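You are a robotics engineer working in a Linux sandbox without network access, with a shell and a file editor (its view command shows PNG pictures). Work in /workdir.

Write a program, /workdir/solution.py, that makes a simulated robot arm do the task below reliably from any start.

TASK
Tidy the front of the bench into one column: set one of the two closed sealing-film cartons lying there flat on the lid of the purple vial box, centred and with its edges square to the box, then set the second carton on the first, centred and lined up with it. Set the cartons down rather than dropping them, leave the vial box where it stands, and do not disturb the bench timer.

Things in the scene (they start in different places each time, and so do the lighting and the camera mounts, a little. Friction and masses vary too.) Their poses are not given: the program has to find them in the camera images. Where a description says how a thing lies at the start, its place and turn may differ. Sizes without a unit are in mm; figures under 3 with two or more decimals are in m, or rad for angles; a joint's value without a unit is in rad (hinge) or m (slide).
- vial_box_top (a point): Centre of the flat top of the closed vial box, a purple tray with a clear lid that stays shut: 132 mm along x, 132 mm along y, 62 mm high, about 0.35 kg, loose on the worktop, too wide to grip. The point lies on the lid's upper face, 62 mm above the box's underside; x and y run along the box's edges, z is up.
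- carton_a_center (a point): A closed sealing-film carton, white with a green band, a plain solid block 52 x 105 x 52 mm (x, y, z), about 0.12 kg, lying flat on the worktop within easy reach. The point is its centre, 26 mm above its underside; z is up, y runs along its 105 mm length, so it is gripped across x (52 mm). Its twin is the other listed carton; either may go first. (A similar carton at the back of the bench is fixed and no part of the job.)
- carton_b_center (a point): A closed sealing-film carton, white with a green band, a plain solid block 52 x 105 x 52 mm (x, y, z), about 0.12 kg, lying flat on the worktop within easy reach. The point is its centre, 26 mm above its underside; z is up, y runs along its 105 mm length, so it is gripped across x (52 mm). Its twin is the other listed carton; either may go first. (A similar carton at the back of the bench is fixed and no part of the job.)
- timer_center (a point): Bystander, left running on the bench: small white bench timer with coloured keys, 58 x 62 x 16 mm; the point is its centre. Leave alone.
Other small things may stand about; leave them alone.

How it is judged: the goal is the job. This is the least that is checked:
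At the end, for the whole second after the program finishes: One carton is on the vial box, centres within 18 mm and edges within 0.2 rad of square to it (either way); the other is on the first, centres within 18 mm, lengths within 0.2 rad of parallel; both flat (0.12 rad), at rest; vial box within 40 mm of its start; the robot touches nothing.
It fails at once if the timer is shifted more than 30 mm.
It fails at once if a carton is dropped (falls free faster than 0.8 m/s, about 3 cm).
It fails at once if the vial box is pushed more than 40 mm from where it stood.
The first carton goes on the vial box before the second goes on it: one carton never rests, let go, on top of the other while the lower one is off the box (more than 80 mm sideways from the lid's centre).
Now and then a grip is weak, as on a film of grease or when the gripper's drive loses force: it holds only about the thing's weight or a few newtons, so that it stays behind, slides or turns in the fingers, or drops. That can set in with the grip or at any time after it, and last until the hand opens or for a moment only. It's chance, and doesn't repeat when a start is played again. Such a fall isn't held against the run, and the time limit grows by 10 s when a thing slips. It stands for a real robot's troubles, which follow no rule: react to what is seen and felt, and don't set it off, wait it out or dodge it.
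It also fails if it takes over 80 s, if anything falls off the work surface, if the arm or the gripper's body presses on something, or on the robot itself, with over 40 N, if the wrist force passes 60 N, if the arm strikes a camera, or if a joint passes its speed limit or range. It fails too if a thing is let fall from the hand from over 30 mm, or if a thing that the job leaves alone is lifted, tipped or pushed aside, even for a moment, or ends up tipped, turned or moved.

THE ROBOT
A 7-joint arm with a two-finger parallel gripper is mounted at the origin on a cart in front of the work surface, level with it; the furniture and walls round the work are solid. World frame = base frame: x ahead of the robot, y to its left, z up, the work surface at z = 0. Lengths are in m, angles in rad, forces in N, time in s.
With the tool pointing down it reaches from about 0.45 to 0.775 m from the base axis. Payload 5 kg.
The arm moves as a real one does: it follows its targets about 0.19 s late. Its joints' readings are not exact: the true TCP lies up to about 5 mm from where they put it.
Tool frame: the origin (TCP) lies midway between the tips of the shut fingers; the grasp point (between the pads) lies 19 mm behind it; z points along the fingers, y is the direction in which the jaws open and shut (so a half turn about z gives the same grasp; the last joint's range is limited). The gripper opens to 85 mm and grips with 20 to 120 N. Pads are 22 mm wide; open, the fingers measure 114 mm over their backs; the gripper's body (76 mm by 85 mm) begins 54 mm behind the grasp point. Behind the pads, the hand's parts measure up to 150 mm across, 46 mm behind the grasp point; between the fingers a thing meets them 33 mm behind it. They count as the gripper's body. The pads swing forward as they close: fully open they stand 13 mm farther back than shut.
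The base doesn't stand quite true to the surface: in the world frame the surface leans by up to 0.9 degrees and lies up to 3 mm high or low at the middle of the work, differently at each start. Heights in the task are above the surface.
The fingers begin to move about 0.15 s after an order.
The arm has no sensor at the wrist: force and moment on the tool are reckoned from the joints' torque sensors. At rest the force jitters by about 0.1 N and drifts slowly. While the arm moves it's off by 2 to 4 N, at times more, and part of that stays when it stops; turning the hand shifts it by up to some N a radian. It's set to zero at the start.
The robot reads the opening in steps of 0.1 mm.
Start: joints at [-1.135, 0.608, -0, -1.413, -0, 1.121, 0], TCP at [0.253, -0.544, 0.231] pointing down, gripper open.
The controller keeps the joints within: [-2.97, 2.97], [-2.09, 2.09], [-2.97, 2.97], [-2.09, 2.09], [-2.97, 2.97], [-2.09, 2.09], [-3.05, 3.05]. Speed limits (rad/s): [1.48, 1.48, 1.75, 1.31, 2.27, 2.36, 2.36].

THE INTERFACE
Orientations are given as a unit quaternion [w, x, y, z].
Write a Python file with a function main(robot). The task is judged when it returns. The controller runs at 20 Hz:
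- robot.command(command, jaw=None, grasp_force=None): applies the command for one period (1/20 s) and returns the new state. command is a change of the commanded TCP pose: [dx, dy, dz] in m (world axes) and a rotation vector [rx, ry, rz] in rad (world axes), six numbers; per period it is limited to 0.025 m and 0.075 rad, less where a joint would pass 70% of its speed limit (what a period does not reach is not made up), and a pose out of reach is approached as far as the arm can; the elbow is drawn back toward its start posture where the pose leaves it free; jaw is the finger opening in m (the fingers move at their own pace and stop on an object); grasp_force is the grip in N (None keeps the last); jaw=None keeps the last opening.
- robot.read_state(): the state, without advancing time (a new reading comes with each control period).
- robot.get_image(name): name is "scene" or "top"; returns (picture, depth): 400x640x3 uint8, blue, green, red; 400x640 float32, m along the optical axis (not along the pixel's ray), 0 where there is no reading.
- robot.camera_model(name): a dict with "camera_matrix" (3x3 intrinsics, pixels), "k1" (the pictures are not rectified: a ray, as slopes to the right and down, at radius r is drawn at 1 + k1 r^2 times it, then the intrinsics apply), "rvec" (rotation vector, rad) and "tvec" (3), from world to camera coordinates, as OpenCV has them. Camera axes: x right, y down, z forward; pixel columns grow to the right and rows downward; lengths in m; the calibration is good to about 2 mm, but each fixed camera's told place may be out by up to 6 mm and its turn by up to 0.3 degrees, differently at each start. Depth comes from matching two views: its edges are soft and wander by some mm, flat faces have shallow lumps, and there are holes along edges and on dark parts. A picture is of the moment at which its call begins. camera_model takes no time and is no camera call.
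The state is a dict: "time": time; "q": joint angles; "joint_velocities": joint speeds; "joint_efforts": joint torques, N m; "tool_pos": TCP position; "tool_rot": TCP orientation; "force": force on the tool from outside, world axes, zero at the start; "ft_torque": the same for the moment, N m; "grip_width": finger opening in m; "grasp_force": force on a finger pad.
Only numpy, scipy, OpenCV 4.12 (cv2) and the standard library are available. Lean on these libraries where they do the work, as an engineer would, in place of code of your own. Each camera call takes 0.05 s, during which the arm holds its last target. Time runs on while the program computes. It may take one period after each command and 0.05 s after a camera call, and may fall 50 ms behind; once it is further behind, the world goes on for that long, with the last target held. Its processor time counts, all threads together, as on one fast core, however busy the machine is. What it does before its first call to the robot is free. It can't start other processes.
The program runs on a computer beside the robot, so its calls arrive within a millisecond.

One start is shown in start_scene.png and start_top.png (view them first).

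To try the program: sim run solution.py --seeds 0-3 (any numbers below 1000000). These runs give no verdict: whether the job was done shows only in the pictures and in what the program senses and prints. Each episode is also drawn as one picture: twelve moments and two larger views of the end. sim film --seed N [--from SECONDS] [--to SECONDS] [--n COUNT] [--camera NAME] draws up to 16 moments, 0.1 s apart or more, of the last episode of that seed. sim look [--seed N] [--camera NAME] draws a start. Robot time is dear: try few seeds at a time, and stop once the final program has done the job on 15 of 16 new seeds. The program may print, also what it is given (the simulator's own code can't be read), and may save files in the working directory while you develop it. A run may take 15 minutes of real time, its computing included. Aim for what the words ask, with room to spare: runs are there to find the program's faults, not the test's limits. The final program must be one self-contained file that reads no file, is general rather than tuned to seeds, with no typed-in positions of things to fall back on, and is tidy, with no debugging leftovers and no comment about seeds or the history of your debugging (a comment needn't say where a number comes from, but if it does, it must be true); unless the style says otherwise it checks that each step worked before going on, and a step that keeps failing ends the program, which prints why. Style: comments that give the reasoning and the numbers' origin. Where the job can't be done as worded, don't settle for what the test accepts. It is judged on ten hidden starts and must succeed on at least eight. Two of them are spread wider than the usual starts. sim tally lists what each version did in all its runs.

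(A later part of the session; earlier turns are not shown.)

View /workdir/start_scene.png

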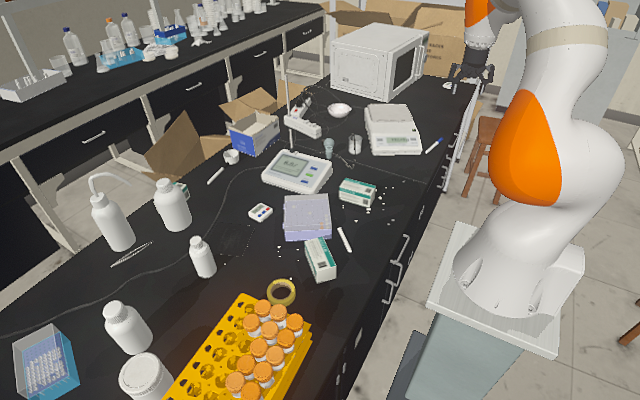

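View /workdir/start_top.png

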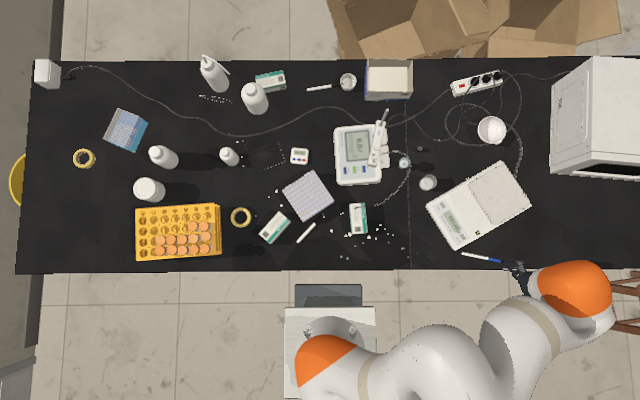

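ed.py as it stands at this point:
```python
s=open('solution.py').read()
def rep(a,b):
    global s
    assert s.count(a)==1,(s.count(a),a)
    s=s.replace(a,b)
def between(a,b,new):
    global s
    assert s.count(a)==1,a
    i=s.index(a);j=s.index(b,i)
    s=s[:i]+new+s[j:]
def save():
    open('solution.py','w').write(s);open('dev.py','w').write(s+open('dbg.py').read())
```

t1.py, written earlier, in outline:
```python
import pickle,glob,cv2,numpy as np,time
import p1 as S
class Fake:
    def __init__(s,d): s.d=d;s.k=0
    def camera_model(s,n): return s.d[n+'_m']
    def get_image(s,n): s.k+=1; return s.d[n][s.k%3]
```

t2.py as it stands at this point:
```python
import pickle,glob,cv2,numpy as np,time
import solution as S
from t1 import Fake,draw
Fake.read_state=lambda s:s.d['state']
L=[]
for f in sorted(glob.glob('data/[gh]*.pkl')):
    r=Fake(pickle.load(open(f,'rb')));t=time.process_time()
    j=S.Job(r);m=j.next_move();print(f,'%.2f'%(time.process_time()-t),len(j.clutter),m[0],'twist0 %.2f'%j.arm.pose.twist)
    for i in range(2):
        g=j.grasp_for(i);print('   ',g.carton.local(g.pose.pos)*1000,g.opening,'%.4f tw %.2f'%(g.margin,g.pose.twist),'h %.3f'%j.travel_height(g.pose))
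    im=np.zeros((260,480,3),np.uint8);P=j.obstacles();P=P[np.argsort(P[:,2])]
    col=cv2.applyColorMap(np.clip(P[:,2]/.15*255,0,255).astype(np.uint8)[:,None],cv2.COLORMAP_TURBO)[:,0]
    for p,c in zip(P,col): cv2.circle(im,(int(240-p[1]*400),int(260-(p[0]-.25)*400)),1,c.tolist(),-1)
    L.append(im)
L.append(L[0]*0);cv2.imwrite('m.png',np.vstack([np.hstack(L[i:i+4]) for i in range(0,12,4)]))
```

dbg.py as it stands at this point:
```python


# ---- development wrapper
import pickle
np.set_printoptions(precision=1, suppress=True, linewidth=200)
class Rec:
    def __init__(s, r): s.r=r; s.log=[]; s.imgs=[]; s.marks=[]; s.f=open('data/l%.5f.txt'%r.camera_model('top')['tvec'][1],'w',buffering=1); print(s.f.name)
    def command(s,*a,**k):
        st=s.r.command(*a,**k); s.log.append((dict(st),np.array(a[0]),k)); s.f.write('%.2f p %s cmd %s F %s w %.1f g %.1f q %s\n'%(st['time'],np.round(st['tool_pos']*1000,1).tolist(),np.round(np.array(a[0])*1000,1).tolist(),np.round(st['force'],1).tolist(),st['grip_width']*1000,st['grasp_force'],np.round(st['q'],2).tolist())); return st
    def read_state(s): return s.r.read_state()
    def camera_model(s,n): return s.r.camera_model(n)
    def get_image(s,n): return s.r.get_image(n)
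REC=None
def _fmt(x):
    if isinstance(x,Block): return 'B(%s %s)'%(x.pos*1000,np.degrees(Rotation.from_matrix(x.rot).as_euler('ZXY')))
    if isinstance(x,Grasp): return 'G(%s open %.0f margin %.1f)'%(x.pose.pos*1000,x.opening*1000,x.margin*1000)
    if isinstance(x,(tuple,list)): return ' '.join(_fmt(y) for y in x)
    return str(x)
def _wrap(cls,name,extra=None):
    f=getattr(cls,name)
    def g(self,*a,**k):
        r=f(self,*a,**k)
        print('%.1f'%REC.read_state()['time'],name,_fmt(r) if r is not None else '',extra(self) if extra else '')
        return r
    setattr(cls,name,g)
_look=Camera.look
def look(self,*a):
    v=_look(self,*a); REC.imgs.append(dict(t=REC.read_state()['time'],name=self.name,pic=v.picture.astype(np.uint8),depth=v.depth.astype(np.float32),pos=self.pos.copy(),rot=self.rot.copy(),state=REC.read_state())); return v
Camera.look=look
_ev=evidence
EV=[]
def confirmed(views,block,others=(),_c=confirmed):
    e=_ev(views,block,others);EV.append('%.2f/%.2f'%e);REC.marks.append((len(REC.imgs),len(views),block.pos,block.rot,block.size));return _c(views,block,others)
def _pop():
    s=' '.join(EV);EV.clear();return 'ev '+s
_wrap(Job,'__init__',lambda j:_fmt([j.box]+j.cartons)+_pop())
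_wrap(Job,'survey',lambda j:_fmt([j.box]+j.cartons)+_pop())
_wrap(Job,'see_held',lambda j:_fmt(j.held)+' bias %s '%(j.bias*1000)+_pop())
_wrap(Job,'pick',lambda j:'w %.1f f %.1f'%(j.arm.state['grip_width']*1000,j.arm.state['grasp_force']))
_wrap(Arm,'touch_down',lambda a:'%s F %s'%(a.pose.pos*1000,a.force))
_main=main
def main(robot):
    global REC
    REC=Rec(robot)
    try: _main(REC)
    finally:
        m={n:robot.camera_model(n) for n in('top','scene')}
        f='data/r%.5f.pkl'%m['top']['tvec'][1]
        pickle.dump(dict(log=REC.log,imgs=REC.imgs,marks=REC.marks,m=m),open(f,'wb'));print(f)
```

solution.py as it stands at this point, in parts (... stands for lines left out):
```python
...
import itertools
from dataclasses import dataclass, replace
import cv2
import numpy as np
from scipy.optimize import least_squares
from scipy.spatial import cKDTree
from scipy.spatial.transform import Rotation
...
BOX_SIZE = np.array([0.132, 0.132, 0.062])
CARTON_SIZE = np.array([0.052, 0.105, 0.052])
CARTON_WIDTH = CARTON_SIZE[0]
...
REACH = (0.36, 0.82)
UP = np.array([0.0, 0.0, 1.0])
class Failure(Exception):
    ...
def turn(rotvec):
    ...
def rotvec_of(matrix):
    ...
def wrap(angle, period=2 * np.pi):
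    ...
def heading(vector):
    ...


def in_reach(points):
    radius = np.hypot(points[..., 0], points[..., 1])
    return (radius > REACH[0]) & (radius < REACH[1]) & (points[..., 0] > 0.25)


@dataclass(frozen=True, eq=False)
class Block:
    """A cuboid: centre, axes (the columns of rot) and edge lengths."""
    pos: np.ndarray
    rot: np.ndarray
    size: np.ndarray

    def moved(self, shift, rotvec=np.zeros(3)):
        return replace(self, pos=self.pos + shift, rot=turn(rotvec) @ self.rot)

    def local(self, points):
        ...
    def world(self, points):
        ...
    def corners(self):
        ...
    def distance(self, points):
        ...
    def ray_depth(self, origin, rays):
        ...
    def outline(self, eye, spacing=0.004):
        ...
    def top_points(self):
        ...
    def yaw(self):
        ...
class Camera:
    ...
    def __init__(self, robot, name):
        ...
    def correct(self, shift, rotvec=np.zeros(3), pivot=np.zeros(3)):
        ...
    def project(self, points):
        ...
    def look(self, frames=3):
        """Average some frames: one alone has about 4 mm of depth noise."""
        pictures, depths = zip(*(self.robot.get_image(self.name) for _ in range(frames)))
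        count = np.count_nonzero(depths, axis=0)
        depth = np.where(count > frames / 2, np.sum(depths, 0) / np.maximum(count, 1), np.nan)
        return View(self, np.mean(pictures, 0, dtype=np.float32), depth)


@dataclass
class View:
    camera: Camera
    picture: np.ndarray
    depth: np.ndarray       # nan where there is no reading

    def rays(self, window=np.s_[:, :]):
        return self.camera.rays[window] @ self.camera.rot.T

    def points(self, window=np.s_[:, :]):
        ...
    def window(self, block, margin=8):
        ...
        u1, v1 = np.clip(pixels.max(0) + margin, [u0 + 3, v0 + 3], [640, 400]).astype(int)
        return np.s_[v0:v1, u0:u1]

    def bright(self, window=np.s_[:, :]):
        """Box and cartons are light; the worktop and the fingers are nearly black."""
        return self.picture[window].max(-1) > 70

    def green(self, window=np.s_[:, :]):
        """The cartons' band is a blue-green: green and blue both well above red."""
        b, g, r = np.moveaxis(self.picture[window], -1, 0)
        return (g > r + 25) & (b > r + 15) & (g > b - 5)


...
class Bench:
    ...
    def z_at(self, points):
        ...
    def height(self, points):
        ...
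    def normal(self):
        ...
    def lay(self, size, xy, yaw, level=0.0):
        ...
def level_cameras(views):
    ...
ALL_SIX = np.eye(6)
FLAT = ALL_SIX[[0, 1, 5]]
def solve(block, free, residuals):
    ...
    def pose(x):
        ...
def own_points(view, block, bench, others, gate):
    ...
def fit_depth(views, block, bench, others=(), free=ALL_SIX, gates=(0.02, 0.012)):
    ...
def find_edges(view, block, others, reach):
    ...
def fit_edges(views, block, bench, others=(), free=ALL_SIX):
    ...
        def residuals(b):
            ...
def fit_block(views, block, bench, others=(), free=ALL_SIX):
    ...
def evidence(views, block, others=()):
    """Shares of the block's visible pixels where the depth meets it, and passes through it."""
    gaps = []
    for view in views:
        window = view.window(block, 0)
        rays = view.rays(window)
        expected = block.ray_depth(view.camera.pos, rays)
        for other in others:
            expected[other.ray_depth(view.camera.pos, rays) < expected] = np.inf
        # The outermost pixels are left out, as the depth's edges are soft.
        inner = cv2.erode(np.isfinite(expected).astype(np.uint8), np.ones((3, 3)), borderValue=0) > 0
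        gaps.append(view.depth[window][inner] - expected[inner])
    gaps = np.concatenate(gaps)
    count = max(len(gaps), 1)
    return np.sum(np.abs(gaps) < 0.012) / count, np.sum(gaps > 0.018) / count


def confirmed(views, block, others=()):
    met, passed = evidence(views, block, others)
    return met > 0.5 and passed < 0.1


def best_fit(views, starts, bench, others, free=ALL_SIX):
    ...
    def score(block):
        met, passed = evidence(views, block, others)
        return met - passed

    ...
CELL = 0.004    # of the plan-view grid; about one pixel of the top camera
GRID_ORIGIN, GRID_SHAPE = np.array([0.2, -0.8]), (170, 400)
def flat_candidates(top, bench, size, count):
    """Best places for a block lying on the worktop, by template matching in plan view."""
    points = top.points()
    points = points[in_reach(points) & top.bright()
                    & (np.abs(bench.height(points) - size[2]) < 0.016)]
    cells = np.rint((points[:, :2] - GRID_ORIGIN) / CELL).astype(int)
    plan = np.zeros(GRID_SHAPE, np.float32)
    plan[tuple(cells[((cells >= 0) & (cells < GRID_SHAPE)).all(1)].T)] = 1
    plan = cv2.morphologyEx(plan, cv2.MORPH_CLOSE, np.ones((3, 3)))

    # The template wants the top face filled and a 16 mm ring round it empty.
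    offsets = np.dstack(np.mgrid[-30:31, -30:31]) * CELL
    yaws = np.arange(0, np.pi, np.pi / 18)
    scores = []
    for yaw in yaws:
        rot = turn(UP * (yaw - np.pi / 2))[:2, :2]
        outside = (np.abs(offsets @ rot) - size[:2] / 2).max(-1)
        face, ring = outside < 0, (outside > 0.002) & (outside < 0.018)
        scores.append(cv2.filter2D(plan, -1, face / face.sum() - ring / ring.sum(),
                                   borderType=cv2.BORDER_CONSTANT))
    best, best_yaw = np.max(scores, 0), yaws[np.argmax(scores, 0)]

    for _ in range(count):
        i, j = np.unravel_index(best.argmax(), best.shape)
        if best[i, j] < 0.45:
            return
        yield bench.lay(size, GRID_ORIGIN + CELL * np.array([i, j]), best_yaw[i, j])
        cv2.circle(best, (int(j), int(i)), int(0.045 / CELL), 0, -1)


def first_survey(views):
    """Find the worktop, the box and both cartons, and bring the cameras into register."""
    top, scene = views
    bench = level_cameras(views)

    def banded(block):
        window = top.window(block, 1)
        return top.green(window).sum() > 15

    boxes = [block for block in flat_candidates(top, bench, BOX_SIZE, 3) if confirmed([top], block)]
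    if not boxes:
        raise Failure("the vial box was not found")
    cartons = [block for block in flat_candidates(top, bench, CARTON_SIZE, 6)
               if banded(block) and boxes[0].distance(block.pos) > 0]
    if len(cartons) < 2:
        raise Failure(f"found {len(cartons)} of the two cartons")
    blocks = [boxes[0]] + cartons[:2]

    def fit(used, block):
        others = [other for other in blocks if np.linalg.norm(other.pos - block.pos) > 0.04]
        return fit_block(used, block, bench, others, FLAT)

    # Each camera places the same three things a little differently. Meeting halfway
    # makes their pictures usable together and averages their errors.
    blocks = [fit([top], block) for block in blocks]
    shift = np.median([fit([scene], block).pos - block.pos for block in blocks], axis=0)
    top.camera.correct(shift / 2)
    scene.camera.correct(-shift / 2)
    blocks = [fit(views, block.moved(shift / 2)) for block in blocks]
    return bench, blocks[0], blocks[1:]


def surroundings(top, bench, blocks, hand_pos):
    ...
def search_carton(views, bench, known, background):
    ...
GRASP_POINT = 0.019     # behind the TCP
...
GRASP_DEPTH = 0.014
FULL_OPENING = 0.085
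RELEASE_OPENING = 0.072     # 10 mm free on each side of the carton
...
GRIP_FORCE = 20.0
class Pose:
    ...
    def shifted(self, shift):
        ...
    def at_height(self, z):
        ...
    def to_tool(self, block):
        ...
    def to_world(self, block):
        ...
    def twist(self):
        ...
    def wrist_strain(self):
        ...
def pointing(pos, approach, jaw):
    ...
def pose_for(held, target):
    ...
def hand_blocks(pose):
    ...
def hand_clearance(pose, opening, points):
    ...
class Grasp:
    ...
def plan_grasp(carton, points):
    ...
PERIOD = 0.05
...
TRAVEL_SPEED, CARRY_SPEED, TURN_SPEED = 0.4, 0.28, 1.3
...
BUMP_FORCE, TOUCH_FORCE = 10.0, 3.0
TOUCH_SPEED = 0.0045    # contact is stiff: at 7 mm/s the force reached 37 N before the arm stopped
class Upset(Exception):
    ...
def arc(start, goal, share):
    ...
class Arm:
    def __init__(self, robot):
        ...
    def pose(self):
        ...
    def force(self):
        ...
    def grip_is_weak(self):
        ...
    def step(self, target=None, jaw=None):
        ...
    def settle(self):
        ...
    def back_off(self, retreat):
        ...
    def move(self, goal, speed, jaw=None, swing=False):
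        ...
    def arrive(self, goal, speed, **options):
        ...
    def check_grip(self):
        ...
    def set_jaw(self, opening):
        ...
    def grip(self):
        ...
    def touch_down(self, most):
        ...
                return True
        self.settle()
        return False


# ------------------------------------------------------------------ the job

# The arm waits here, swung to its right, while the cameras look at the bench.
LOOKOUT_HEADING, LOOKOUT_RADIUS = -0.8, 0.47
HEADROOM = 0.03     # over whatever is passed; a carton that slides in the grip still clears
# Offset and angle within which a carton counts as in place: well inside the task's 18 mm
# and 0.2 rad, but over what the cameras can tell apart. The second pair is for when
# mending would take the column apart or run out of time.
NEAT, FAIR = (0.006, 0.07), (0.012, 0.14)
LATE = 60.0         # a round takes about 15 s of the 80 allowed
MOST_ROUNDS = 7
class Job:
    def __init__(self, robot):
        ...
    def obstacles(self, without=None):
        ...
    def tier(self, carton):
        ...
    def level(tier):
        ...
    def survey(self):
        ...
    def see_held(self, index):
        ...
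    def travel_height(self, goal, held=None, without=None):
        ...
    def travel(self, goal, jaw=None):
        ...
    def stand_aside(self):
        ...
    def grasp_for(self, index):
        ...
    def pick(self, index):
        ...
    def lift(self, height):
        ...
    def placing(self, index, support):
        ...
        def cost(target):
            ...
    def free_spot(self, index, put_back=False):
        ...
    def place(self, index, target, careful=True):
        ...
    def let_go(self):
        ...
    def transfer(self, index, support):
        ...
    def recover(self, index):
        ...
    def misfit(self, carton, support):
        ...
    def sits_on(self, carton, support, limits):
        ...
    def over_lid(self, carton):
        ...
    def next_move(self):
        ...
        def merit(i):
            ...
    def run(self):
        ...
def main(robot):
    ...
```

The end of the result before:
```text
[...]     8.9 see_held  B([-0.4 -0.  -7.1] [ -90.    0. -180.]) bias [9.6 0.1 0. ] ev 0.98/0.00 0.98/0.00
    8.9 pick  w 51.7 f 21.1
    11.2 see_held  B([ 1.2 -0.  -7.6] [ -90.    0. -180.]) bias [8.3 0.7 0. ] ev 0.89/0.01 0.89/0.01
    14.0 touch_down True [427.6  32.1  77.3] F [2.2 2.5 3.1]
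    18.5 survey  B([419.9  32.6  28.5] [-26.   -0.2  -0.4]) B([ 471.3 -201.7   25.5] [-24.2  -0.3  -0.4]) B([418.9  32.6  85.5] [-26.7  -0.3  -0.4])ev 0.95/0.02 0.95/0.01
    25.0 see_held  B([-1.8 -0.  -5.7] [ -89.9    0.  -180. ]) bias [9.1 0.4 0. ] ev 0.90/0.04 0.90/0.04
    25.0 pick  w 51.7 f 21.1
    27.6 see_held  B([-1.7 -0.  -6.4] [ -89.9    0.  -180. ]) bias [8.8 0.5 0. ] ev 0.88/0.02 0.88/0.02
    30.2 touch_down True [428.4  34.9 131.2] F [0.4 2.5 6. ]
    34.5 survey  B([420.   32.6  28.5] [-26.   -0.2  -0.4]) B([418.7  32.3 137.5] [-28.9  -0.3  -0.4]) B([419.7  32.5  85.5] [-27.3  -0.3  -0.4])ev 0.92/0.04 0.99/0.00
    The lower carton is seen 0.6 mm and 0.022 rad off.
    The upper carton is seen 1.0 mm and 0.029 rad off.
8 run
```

```bash
cd /workdir; python3 - <<'E'
from ed import *
rep("""# The arm waits here, swung to its right, while the cameras look at the bench.
LOOKOUT_HEADING, LOOKOUT_RADIUS = -0.8, 0.47
""","""# While the cameras look, the arm waits swung to its right about as far as it starts,
# where it hides none of the work from either of them.
LOOKOUT_HEADING, LOOKOUT_RADIUS = -1.1, 0.5
""")
save()
E
cat > t3.py <<'E'
import pickle,glob,cv2,numpy as np,time,copy
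import solution as S
from t1 import Fake
from scipy.spatial.transform import Rotation as Ro
Fake.read_state=lambda s:s.d['state']
rng=np.random.default_rng(0)
def render(v,b):
    w=v.window(b,10);rays=v.rays(w);d=b.ray_depth(v.camera.pos,rays);D=v.depth.copy();P=v.picture.copy()
    hit=np.isfinite(d)&~(D[w]<d)
    p=b.local(v.camera.pos+rays*np.where(hit,d,1)[...,None]);k=np.argmax(abs(p)/b.size,-1)
    nz=np.abs(b.rot[2])[k];P[w][hit]=(110+110*nz)[hit][:,None]
    base=np.nan_to_num(D[w],nan=np.nanmedian(D[w]));delta=np.where(hit,d-base,0).astype(np.float32)
    gx,gy=[cv2.GaussianBlur(rng.normal(size=delta.shape).astype(np.float32),(0,0),5)*14 for _ in 'xy']
    U,V=np.meshgrid(np.arange(delta.shape[1],dtype=np.float32),np.arange(delta.shape[0],dtype=np.float32))
    delta=cv2.remap(cv2.GaussianBlur(delta,(0,0),1.0),U+gx,V+gy,1)
    D[w]=base+delta+hit*rng.normal(size=delta.shape)*.002;P[w]=cv2.GaussianBlur(P[w],(0,0),.5)
    return S.View(v.camera,P,D)
res={}
for f in sorted(glob.glob('data/[gh]*.pkl')):
    d=pickle.load(open(f,'rb'));j=S.Job(Fake(d));views=[c.look() for c in j.cameras]
    # lighting margins
    out=[]
    for gain in ((.55,.55,.55),(1.35,1.35,1.35),(.8,1,1.2),(1.2,1,.8)):
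        e=copy.deepcopy(d)
        for n in('top','scene'): e[n]=[(np.clip(p*np.array(gain),0,255).astype(np.uint8),z) for p,z in e[n]]
        try:
            k=S.Job(Fake(e));out.append('%.1f'%(1000*max([np.linalg.norm(k.box.pos-j.box.pos)]+[min(np.linalg.norm(a.pos-b.pos) for b in k.cartons) for a in j.cartons])))
        except S.Failure as x: out.append(str(x))
    print(f,out,[int(views[0].green(views[0].window(c,1)).sum()) for c in j.cartons])
    known=[j.box]+j.cartons
    for kind in ('flat','stand','lean','roll','onlid')*2:
        for _ in range(300):
            xy=rng.uniform([.38,-.25],[.62,.3]);yaw=rng.uniform(0,6.28)
            e={'flat':(0,0),'stand':(np.pi/2,0),'lean':(rng.uniform(.2,1.2),0),'roll':(0,rng.uniform(.2,1.3)),'onlid':(0,0)}[kind]
            b=S.Block(np.r_[xy,0],Ro.from_euler('ZXY',[yaw,*e]).as_matrix(),S.CARTON_SIZE)
            if kind=='onlid': b=S.Block(np.r_[j.box.pos[:2]+rng.uniform(-.05,.05,2),0],b.rot,b.size)
            b=b.moved(S.UP*(j.bench.z_at(b.pos)+.062*(kind=='onlid')-b.corners()[:,2].min()))
            dist=b.distance(j.obstacles()).min()
            if kind=='onlid' or (dist>.001 and (dist<.02 or _>100)): break
        vs=[render(v,b) for v in views];t=time.process_time()
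        c=S.search_carton(vs,j.bench,known,j.clutter);t=time.process_time()-t
        if c is None: r=(999,999,t,0,0)
        else:
            ang=min(np.linalg.norm(S.rotvec_of(c.rot@S.turn([0,k*np.pi/2,0])@S.turn([0,0,m*np.pi])@b.rot.T)) for k in range(4) for m in range(2))
            g=S.plan_grasp(c,j.obstacles())
            r=(1000*np.linalg.norm(c.pos-b.pos),np.degrees(ang),t,g.margin*1000,g.pose.wrist_strain*1000)
        res.setdefault(kind,[]).append(r)
for k,v in res.items(): print(k);print(np.array(v).T)
E
OMP_NUM_THREADS=1 python3 t3.py
```

```text
data/g0_871.pkl ['0.1', '0.2', '0.2', 'found 0 of the two cartons'] [96, 86]
data/g1_870.pkl ['0.1', '0.4', '0.3', 'found 1 of the two cartons'] [117, 114]
data/h0.5335.pkl ['0.3', '0.4', '0.2', '288.1'] [104, 107]
data/h0.5353.pkl ['0.1', '0.5', '0.1', 'found 1 of the two cartons'] [97, 107]
data/h0.5354.pkl ['0.1', '0.3', '0.4', 'found 1 of the two cartons'] [100, 108]
data/h0.5396.pkl ['0.1', '0.3', '0.2', 'found 1 of the two cartons'] [90, 91]
data/h0.5398.pkl ['0.1', '0.2', '0.3', 'found 1 of the two cartons'] [89, 89]
data/h0.5452.pkl ['0.2', '0.5', '0.2', 'found 1 of the two cartons'] [114, 91]
data/h0.5485.pkl ['0.2', '0.2', '0.2', 'found 1 of the two cartons'] [97, 91]
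data/h0.5550.pkl ['0.2', '0.2', '0.2', 'found 1 of the two cartons'] [101, 112]
data/h0.5598.pkl ['0.6', '0.3', '0.5', 'found 1 of the two cartons'] [121, 112]
flat
[[  1.    0.9   0.7   1.8   0.7   0.5   1.    0.5   0.8 999.    0.2 999.
    0.4  33.8 999.    0.7   0.3   0.7   0.9   0.5   0.4   2.7]
 [  1.9   1.1   0.8   2.5   1.7   2.1   1.6   1.3   1.  999.    0.4 999.
    1.   84.6 999.    0.5   1.4   0.9   1.6   0.8   0.5   3.5]
 [  0.1   0.1   0.1   0.1   0.1   0.1   0.1   0.1   0.1   0.    0.1   0.
    0.1   0.1   0.1   0.1   0.1   0.1   0.1   0.1   0.1   0.1]
 [  4.5  10.1  16.5  11.2  12.5   8.7  16.5  16.5  16.5   0.   16.5   0.
   16.5  -0.9   0.   14.5  16.5  16.5 -10.8   5.2  10.8  11.2]
 [  0.    0.    0.   13.    0.    0.    0.    0.    0.    0.    0.    0.
    0.    0.    0.    0.    0.    0.    0.    0.    0.    0. ]]
stand
[[  1.7   0.4   1.1   3.1   2.6 999.    0.9   1.6 999.    1.7   0.6   0.4
    1.    1.2 999.    0.4   0.4   1.8   3.1   2.3   0.4   0.8]
 [  2.3   1.1   2.3   4.    2.7 999.    1.1   1.7 999.    2.6   0.2   3.7
    0.2   1.1 999.    0.5   0.5   2.5   3.    2.3   1.5   1.1]
 [  0.1   0.1   0.1   0.1   0.1   0.1   0.1   0.1   0.1   0.1   0.1   0.1
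    0.1   0.1   0.1   0.1   0.1   0.1   0.1   0.1   0.1   0.1]
 [ 16.5  16.5  16.5  16.5  16.5   0.   16.5  16.5   0.   16.5  16.5  16.5
   16.5  16.5   0.   16.5  16.5  16.5  12.5  16.5  16.5  16.5]
 [  0.    0.    0.    0.    0.    0.    5.9   0.    0.    0.    0.    1.4
    0.    0.    0.    0.    0.    0.   23.2   0.    0.    0. ]]
lean
[[  0.5   1.2   0.4   1.1   0.4   1.7   1.5   0.9 999.    2.3   0.9   0.6
    0.3   2.1   1.6   1.1   0.5   0.6   0.6   0.3   0.3   0.6]
 [  2.3   3.5   0.8   2.8   0.5   4.    1.1   0.9 999.    3.8   2.    0.6
    0.4   1.7   1.2   0.7   1.2   1.3   1.1   0.7   0.7   1.8]
 [  0.1   0.1   0.1   0.1   0.1   0.1   0.1   0.1   0.1   0.1   0.1   0.1
    0.1   0.1   0.1   0.1   0.1   0.1   0.1   0.1   0.1   0.1]
 [ 16.5  16.5  13.   13.    8.5  13.   16.5  12.3   0.   -0.6  16.5  16.5
   15.8  16.5  16.5  16.5  16.5  13.   16.5  13.   11.7  16.5]
 [  0.    0.  109.5   0.  110.6   9.6   0.    0.    0.    0.    0.    0.
    0.    0.   12.3   0.    0.    0.    0.    0.    0.    0. ]]
roll
[[  1.    0.5  33.3   0.7   0.4   0.6   1.7   0.2   0.6   0.6   0.8   0.3
    0.5   0.7   0.5   0.8   0.4   0.6   0.2   0.4   0.6   0.2]
 [  0.2   0.8  89.7   0.3   0.5   0.9   1.2   0.3   0.8   0.8   1.1   0.8
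    1.1   0.7   0.6   2.5   0.7   1.6   0.8   0.8   0.2   0.9]
 [  0.1   0.1   0.1   0.1   0.1   0.1   0.1   0.1   0.1   0.1   0.1   0.1
    0.1   0.1   0.1   0.1   0.1   0.1   0.1   0.1   0.1   0.1]
 [-51.1   0.2   2.9  12.2  16.2  13.   16.5  -2.8  16.5  16.5  16.5  16.5
   16.    9.1  11.7  16.5  16.5  15.5  12.4  16.5   3.5  16.5]
 [  0.    0.    0.    0.   62.4   0.    0.    0.    0.    0.    0.    0.
    0.   54.6   0.  138.7   0.    0.    0.    0.    0.    0. ]]
onlid
[[ 0.6 27.   0.2 36.7 36.9  0.7 35.4  0.5  0.9  0.6  1.6 25.7  0.8  0.2
  26.4  0.1  0.6  1.6  1.   0.8 26.5  0.3]
 [ 1.3 88.8  0.8 84.1 89.7  2.5 87.9  0.5  1.4  1.   2.3 86.7  1.   1.4
  87.7  0.9  2.1  1.   0.9  0.7 87.1  0.5]
 [ 0.1  0.1  0.1  0.1  0.1  0.1  0.1  0.1  0.1  0.1  0.1  0.1  0.1  0.1
   0.1  0.1  0.1  0.1  0.1  0.1  0.1  0.1]
 [16.5 16.5 16.5 14.2 16.5 16.5 16.5 16.5 16.5 16.5 15.9 16.5 16.5 16.5
  16.5 16.5 16.5 16.5 16.5 16.5 16.5 16.5]
 [ 0.   0.   0.  18.6  0.   0.   0.   0.   0.   0.   0.   0.   0.   0.
  99.4 17.3  0.   0.  10.2 41.7  0.   0. ]]
```

```bash
cd /workdir; python3 - <<'E'
from ed import *
between("    def green(self","\n\n@dataclass\nclass Bench",'''    def shows_band(self, block):
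        """Whether a block is white with a blue-green band, whatever the colour of the light."""
        window = self.window(block, 0)
        inside = np.isfinite(block.ray_depth(self.camera.pos, self.rays(window)))
        colours = self.picture[window][inside]
        white = np.percentile(colours, 80, axis=0)
        b, g, r = (colours / white).T
        # The band covers about a fifth of the top face.
        band = (g > r + 0.12) & (b > r + 0.08) & (g > b - 0.04)
        return white.min() > 0.5 * white.max() and band.mean() > 0.06
''')
between("    def banded(block)","    boxes = [","")
rep("if banded(block) and","if top.shows_band(block) and")
rep('''"""Shares of the block's visible pixels where the depth meets it, and passes through it."""''','''"""Of the block's visible pixels: how many the depth meets, passes through, and in all."""''')
rep("""    count = max(len(gaps), 1)
    return np.sum(np.abs(gaps) < 0.012) / count, np.sum(gaps > 0.018) / count
""","""    return np.sum(np.abs(gaps) < 0.012), np.sum(gaps > 0.018), len(gaps)
""")
rep("""    met, passed = evidence(views, block, others)
    return met > 0.5 and passed < 0.1
""","""    met, passed, total = evidence(views, block, others)
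    return met > 0.5 * total and passed < 0.15 * total
""")
rep("""        met, passed = evidence(views, block, others)
        return met - passed
""","""        met, passed, _ = evidence(views, block, others)
        return met - passed
""")
rep("passed < 0.15 * total","passed < 0.12 * total")
save()
d=open('dbg.py').read().replace("'%.2f/%.2f'%e","'%.2f/%.2f'%(e[0]/max(e[2],1),e[1]/max(e[2],1))");open('dbg.py','w').write(d);save()
t=open('t3.py').read()
t=t.replace(",[int(views[0].green(views[0].window(c,1)).sum()) for c in j.cartons]","")
t=t.replace("dist=b.distance(j.obstacles()).min()","O=j.obstacles();dist=min(b.distance(O*[1,1,h]).min() for h in (1,.75,.5,.25))")
open('t3.py','w').write(t)
E
OMP_NUM_THREADS=1 python3 t3.py
cat > t4.py <<'E'
import pickle,glob,numpy as np,re
src=open('solution.py').read().replace("        if best[i, j] < 0.45:","        print('%.2f'%best[i,j],end=' ')\n        if best[i, j] < 0.45:")
import types,sys;S=types.ModuleType('S');sys.modules['S']=S;exec(src,S.__dict__)
from t1 import Fake
for f in sorted(glob.glob('data/[gh]*.pkl')):
    r=Fake(pickle.load(open(f,'rb')));v=[S.Camera(r,n).look() for n in('top','scene')];b=S.level_cameras(v)
    print('\nbox',end=' ');[print(np.round(np.median(v[0].picture[v[0].window(c,-8)].reshape(-1,3),0)),end=' ') for c in S.flat_candidates(v[0],b,S.BOX_SIZE,3)]
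    print('| carton',end=' ');[print('G' if v[0].shows_band(c) else '-',end=' ') for c in S.flat_candidates(v[0],b,S.CARTON_SIZE,6)]
E
python3 t4.py
```

```text
data/g0_871.pkl ['0.1', '0.2', '0.2', '0.1']
data/g1_870.pkl ['0.1', '0.4', '0.3', '0.1']
data/h0.5335.pkl ['0.3', '0.4', '0.2', '0.2']
data/h0.5353.pkl ['0.1', '0.5', '0.1', '0.3']
data/h0.5354.pkl ['0.1', '0.3', '0.4', '0.1']
data/h0.5396.pkl ['0.1', '0.3', '0.2', '0.1']
data/h0.5398.pkl ['0.1', '0.2', '0.3', '0.1']
data/h0.5452.pkl ['0.2', '0.5', '0.2', '0.2']
data/h0.5485.pkl ['0.2', '0.2', '0.2', '0.2']
data/h0.5550.pkl ['0.2', '0.2', '0.2', '0.1']
data/h0.5598.pkl ['0.6', '0.3', '0.5', '0.3']
flat
[[ 1.   1.5  0.5  2.5  0.5  0.9  0.3  0.7  1.2  0.6  0.9  0.7  0.6  0.3
   1.2  0.4  1.2  0.8  0.5  0.7  1.7  0.5]
 [ 1.9  1.1  1.   4.5  2.6  1.   0.7  1.1  1.5  1.1  0.3  1.1  1.2  1.1
   1.7  0.2  4.4  1.6  1.2  0.8  2.   1. ]
 [ 0.1  0.1  0.1  0.1  0.1  0.1  0.1  0.1  0.1  0.1  0.1  0.1  0.1  0.1
   0.1  0.1  0.1  0.1  0.1  0.1  0.1  0.1]
 [ 4.5 13.  16.5  9.6 16.5 11.6 16.5 15.1 16.5 16.5 16.5 16.5 13.  10.9
  16.5 16.5 15.8 16.5 16.5 16.3 10.  11.4]
 [ 0.   0.   0.   0.   0.   0.   0.   0.   0.   0.   0.   0.   0.   0.
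   0.   0.   0.   0.   0.   0.   0.   0. ]]
stand
[[  1.7   1.7   0.3   1.3   0.7   1.3   1.3   0.6   1.7   0.8   0.3   0.5
    1.2   1.7   2.2   1.3   1.3   0.4   1.  999.    1.    0.2]
 [  2.3   2.5   0.5   1.    0.5   1.1   1.5   1.6   1.2   1.9   0.5   1.3
    1.5   1.4   3.    1.3   1.1   0.3   2.6 999.    2.    0.5]
 [  0.1   0.1   0.1   0.1   0.1   0.1   0.1   0.1   0.1   0.1   0.1   0.1
    0.1   0.1   0.1   0.1   0.1   0.1   0.1   0.1   0.1   0.1]
 [ 16.5  16.5  16.5  16.5  16.5  16.5  16.5  16.5  16.5  16.5  16.5  16.5
   16.5  16.5  16.5  16.5  16.5  16.5  16.5   0.   16.   16.5]
 [  0.    0.    0.    0.    0.    0.    0.    0.    0.    0.    0.    0.
    0.    0.    0.    0.    0.   16.5   0.    0.    0.    0. ]]
lean
[[  0.5   0.7   1.8   0.4   1.7   1.1   1.    1.6   0.5   0.6   0.5   0.4
    1.5   0.7   0.3   0.5   0.5   1.3   1.1   0.7   0.5   0.3]
 [  2.3   1.5   3.2   0.5   2.3   0.6   0.5   0.7   0.8   1.1   0.5   0.8
    2.4   1.5   0.5   1.9   0.3   1.9   1.9   1.1   1.3   0.3]
 [  0.1   0.1   0.1   0.1   0.1   0.1   0.1   0.1   0.1   0.1   0.1   0.1
    0.1   0.1   0.1   0.1   0.1   0.1   0.1   0.1   0.1   0.1]
 [ 16.5  13.3  11.7   7.8  16.5 -30.9   7.   13.   16.5  16.5   0.2  16.5
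   13.6  16.5  16.5  -5.1  14.   14.5   7.4  16.5  16.5  16.5]
 [  0.    0.    0.    0.    0.    0.    0.    0.   52.9  50.9   0.    0.
    0.  189.4   0.    0.    0.    0.    0.    0.    0.    0. ]]
roll
[[  1.    0.4   0.9   0.4   0.4   0.4   0.6   0.2   0.4   0.9   0.7   0.6
    1.    0.5   1.5   0.8   0.6   0.9   0.6   1.    0.2   0.6]
 [  0.2   1.4   0.9   0.9   0.4   0.9   1.1   0.8   0.5   1.    0.3   0.9
    1.3   1.4   1.7   0.8   0.3   0.7   1.1   0.8   0.1   1.7]
 [  0.1   0.1   0.1   0.1   0.1   0.1   0.1   0.1   0.1   0.1   0.1   0.1
    0.1   0.1   0.1   0.1   0.1   0.1   0.1   0.1   0.1   0.1]
 [-51.1  -5.7 -24.9  16.5  16.5  16.5  16.5  14.5  15.7  14.2  16.5   8.4
   -4.   13.9  16.5  16.5  16.5  16.5  16.5  13.9  16.5   7. ]
 [  0.    0.    0.    0.    1.4   0.    0.    0.    6.6   0.    0.    7.5
    0.   90.5   0.    0.    0.    0.    0.    0.    0.    0. ]]
onlid
[[ 0.6  0.3  0.4  0.5  0.8  0.5  0.2  0.7  2.5  1.6  1.   0.4  1.1  0.9
   2.   4.   0.5  0.4  2.9  0.6  0.8  0.6]
 [ 1.3  0.5  1.   0.8  0.4  1.   0.9  1.7  0.6  4.3  1.5  1.1  2.   0.4
   4.9  2.3  0.6  1.6  7.5  1.1  1.5  0.7]
 [ 0.1  0.1  0.1  0.1  0.1  0.1  0.1  0.1  0.1  0.1  0.1  0.1  0.1  0.1
   0.1  0.1  0.1  0.1  0.1  0.1  0.1  0.1]
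 [16.5 16.5 16.5 16.5 16.5 16.5 16.5 16.5 16.5 16.5 16.5 16.5 16.5 16.5
  16.5 16.5 16.5 16.5 16.5 16.5 16.5 16.5]
 [ 0.   0.   0.   0.   0.   0.   0.   0.   0.   0.  22.9  0.   0.   0.
   0.  24.3  0.   0.   1.4  3.9  0.   0. ]]

box 0.92 [191. 190. 191.] 0.49 [207. 220. 226.] 0.47 [ 76. 181. 232.] | carton 0.89 G 0.82 G 0.61 - 0.58 - 0.54 - 0.54 - 
box 0.93 [202. 196. 200.] 0.55 [216. 222. 226.] 0.52 [216. 222. 226.] | carton 0.89 G 0.86 G 0.58 - 0.54 - 0.54 - 0.52 - 
box 0.93 [178. 169. 171.] 0.59 [218. 219. 220.] 0.59 [218. 218. 220.] | carton 0.91 G 0.90 G 0.64 - 0.62 - 0.57 - 0.54 - 
box 0.90 [203. 195. 197.] 0.52 [223. 227. 231.] 0.49 [224. 228. 232.] | carton 0.93 G 0.86 G 0.59 - 0.53 - 0.53 - 0.53 - 
box 0.90 [199. 185. 188.] 0.55 [209. 209. 211.] 0.54 [209. 209. 211.] | carton 0.91 G 0.85 G 0.65 - 0.61 - 0.54 - 0.53 - 
box 0.92 [195. 186. 188.] 0.54 [111. 206. 235.] 0.53 [214. 220. 226.] | carton 0.90 G 0.90 G 0.68 - 0.60 - 0.58 - 0.53 - 
box 0.91 [194. 188. 192.] 0.53 [218. 225. 229.] 0.51 [215. 223. 228.] | carton 0.93 G 0.92 G 0.63 - 0.60 - 0.53 - 0.53 - 
box 0.90 [194. 182. 185.] 0.58 [219. 216. 216.] 0.57 [219. 216. 215.] | carton 0.94 G 0.90 G 0.60 - 0.58 - 0.56 - 0.53 - 
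box 0.93 [188. 178. 179.] 0.53 [205. 201. 201.] 0.52 [ 86. 198. 221.] | carton 0.92 G 0.87 G 0.61 - 0.58 - 0.55 - 0.53 - 
box 0.84 [203. 193. 195.] 0.51 [214. 219. 224.] 0.50 [199. 205. 212.] | carton 0.92 G 0.88 G 0.72 - 0.61 - 0.54 - 0.53 - 
box 0.92 [187. 177. 177.] 0.58 [216. 215. 215.] 0.58 [216. 215. 215.] | carton 0.86 G 0.86 G 0.60 - 0.59 - 0.53 - 0.52 -
```

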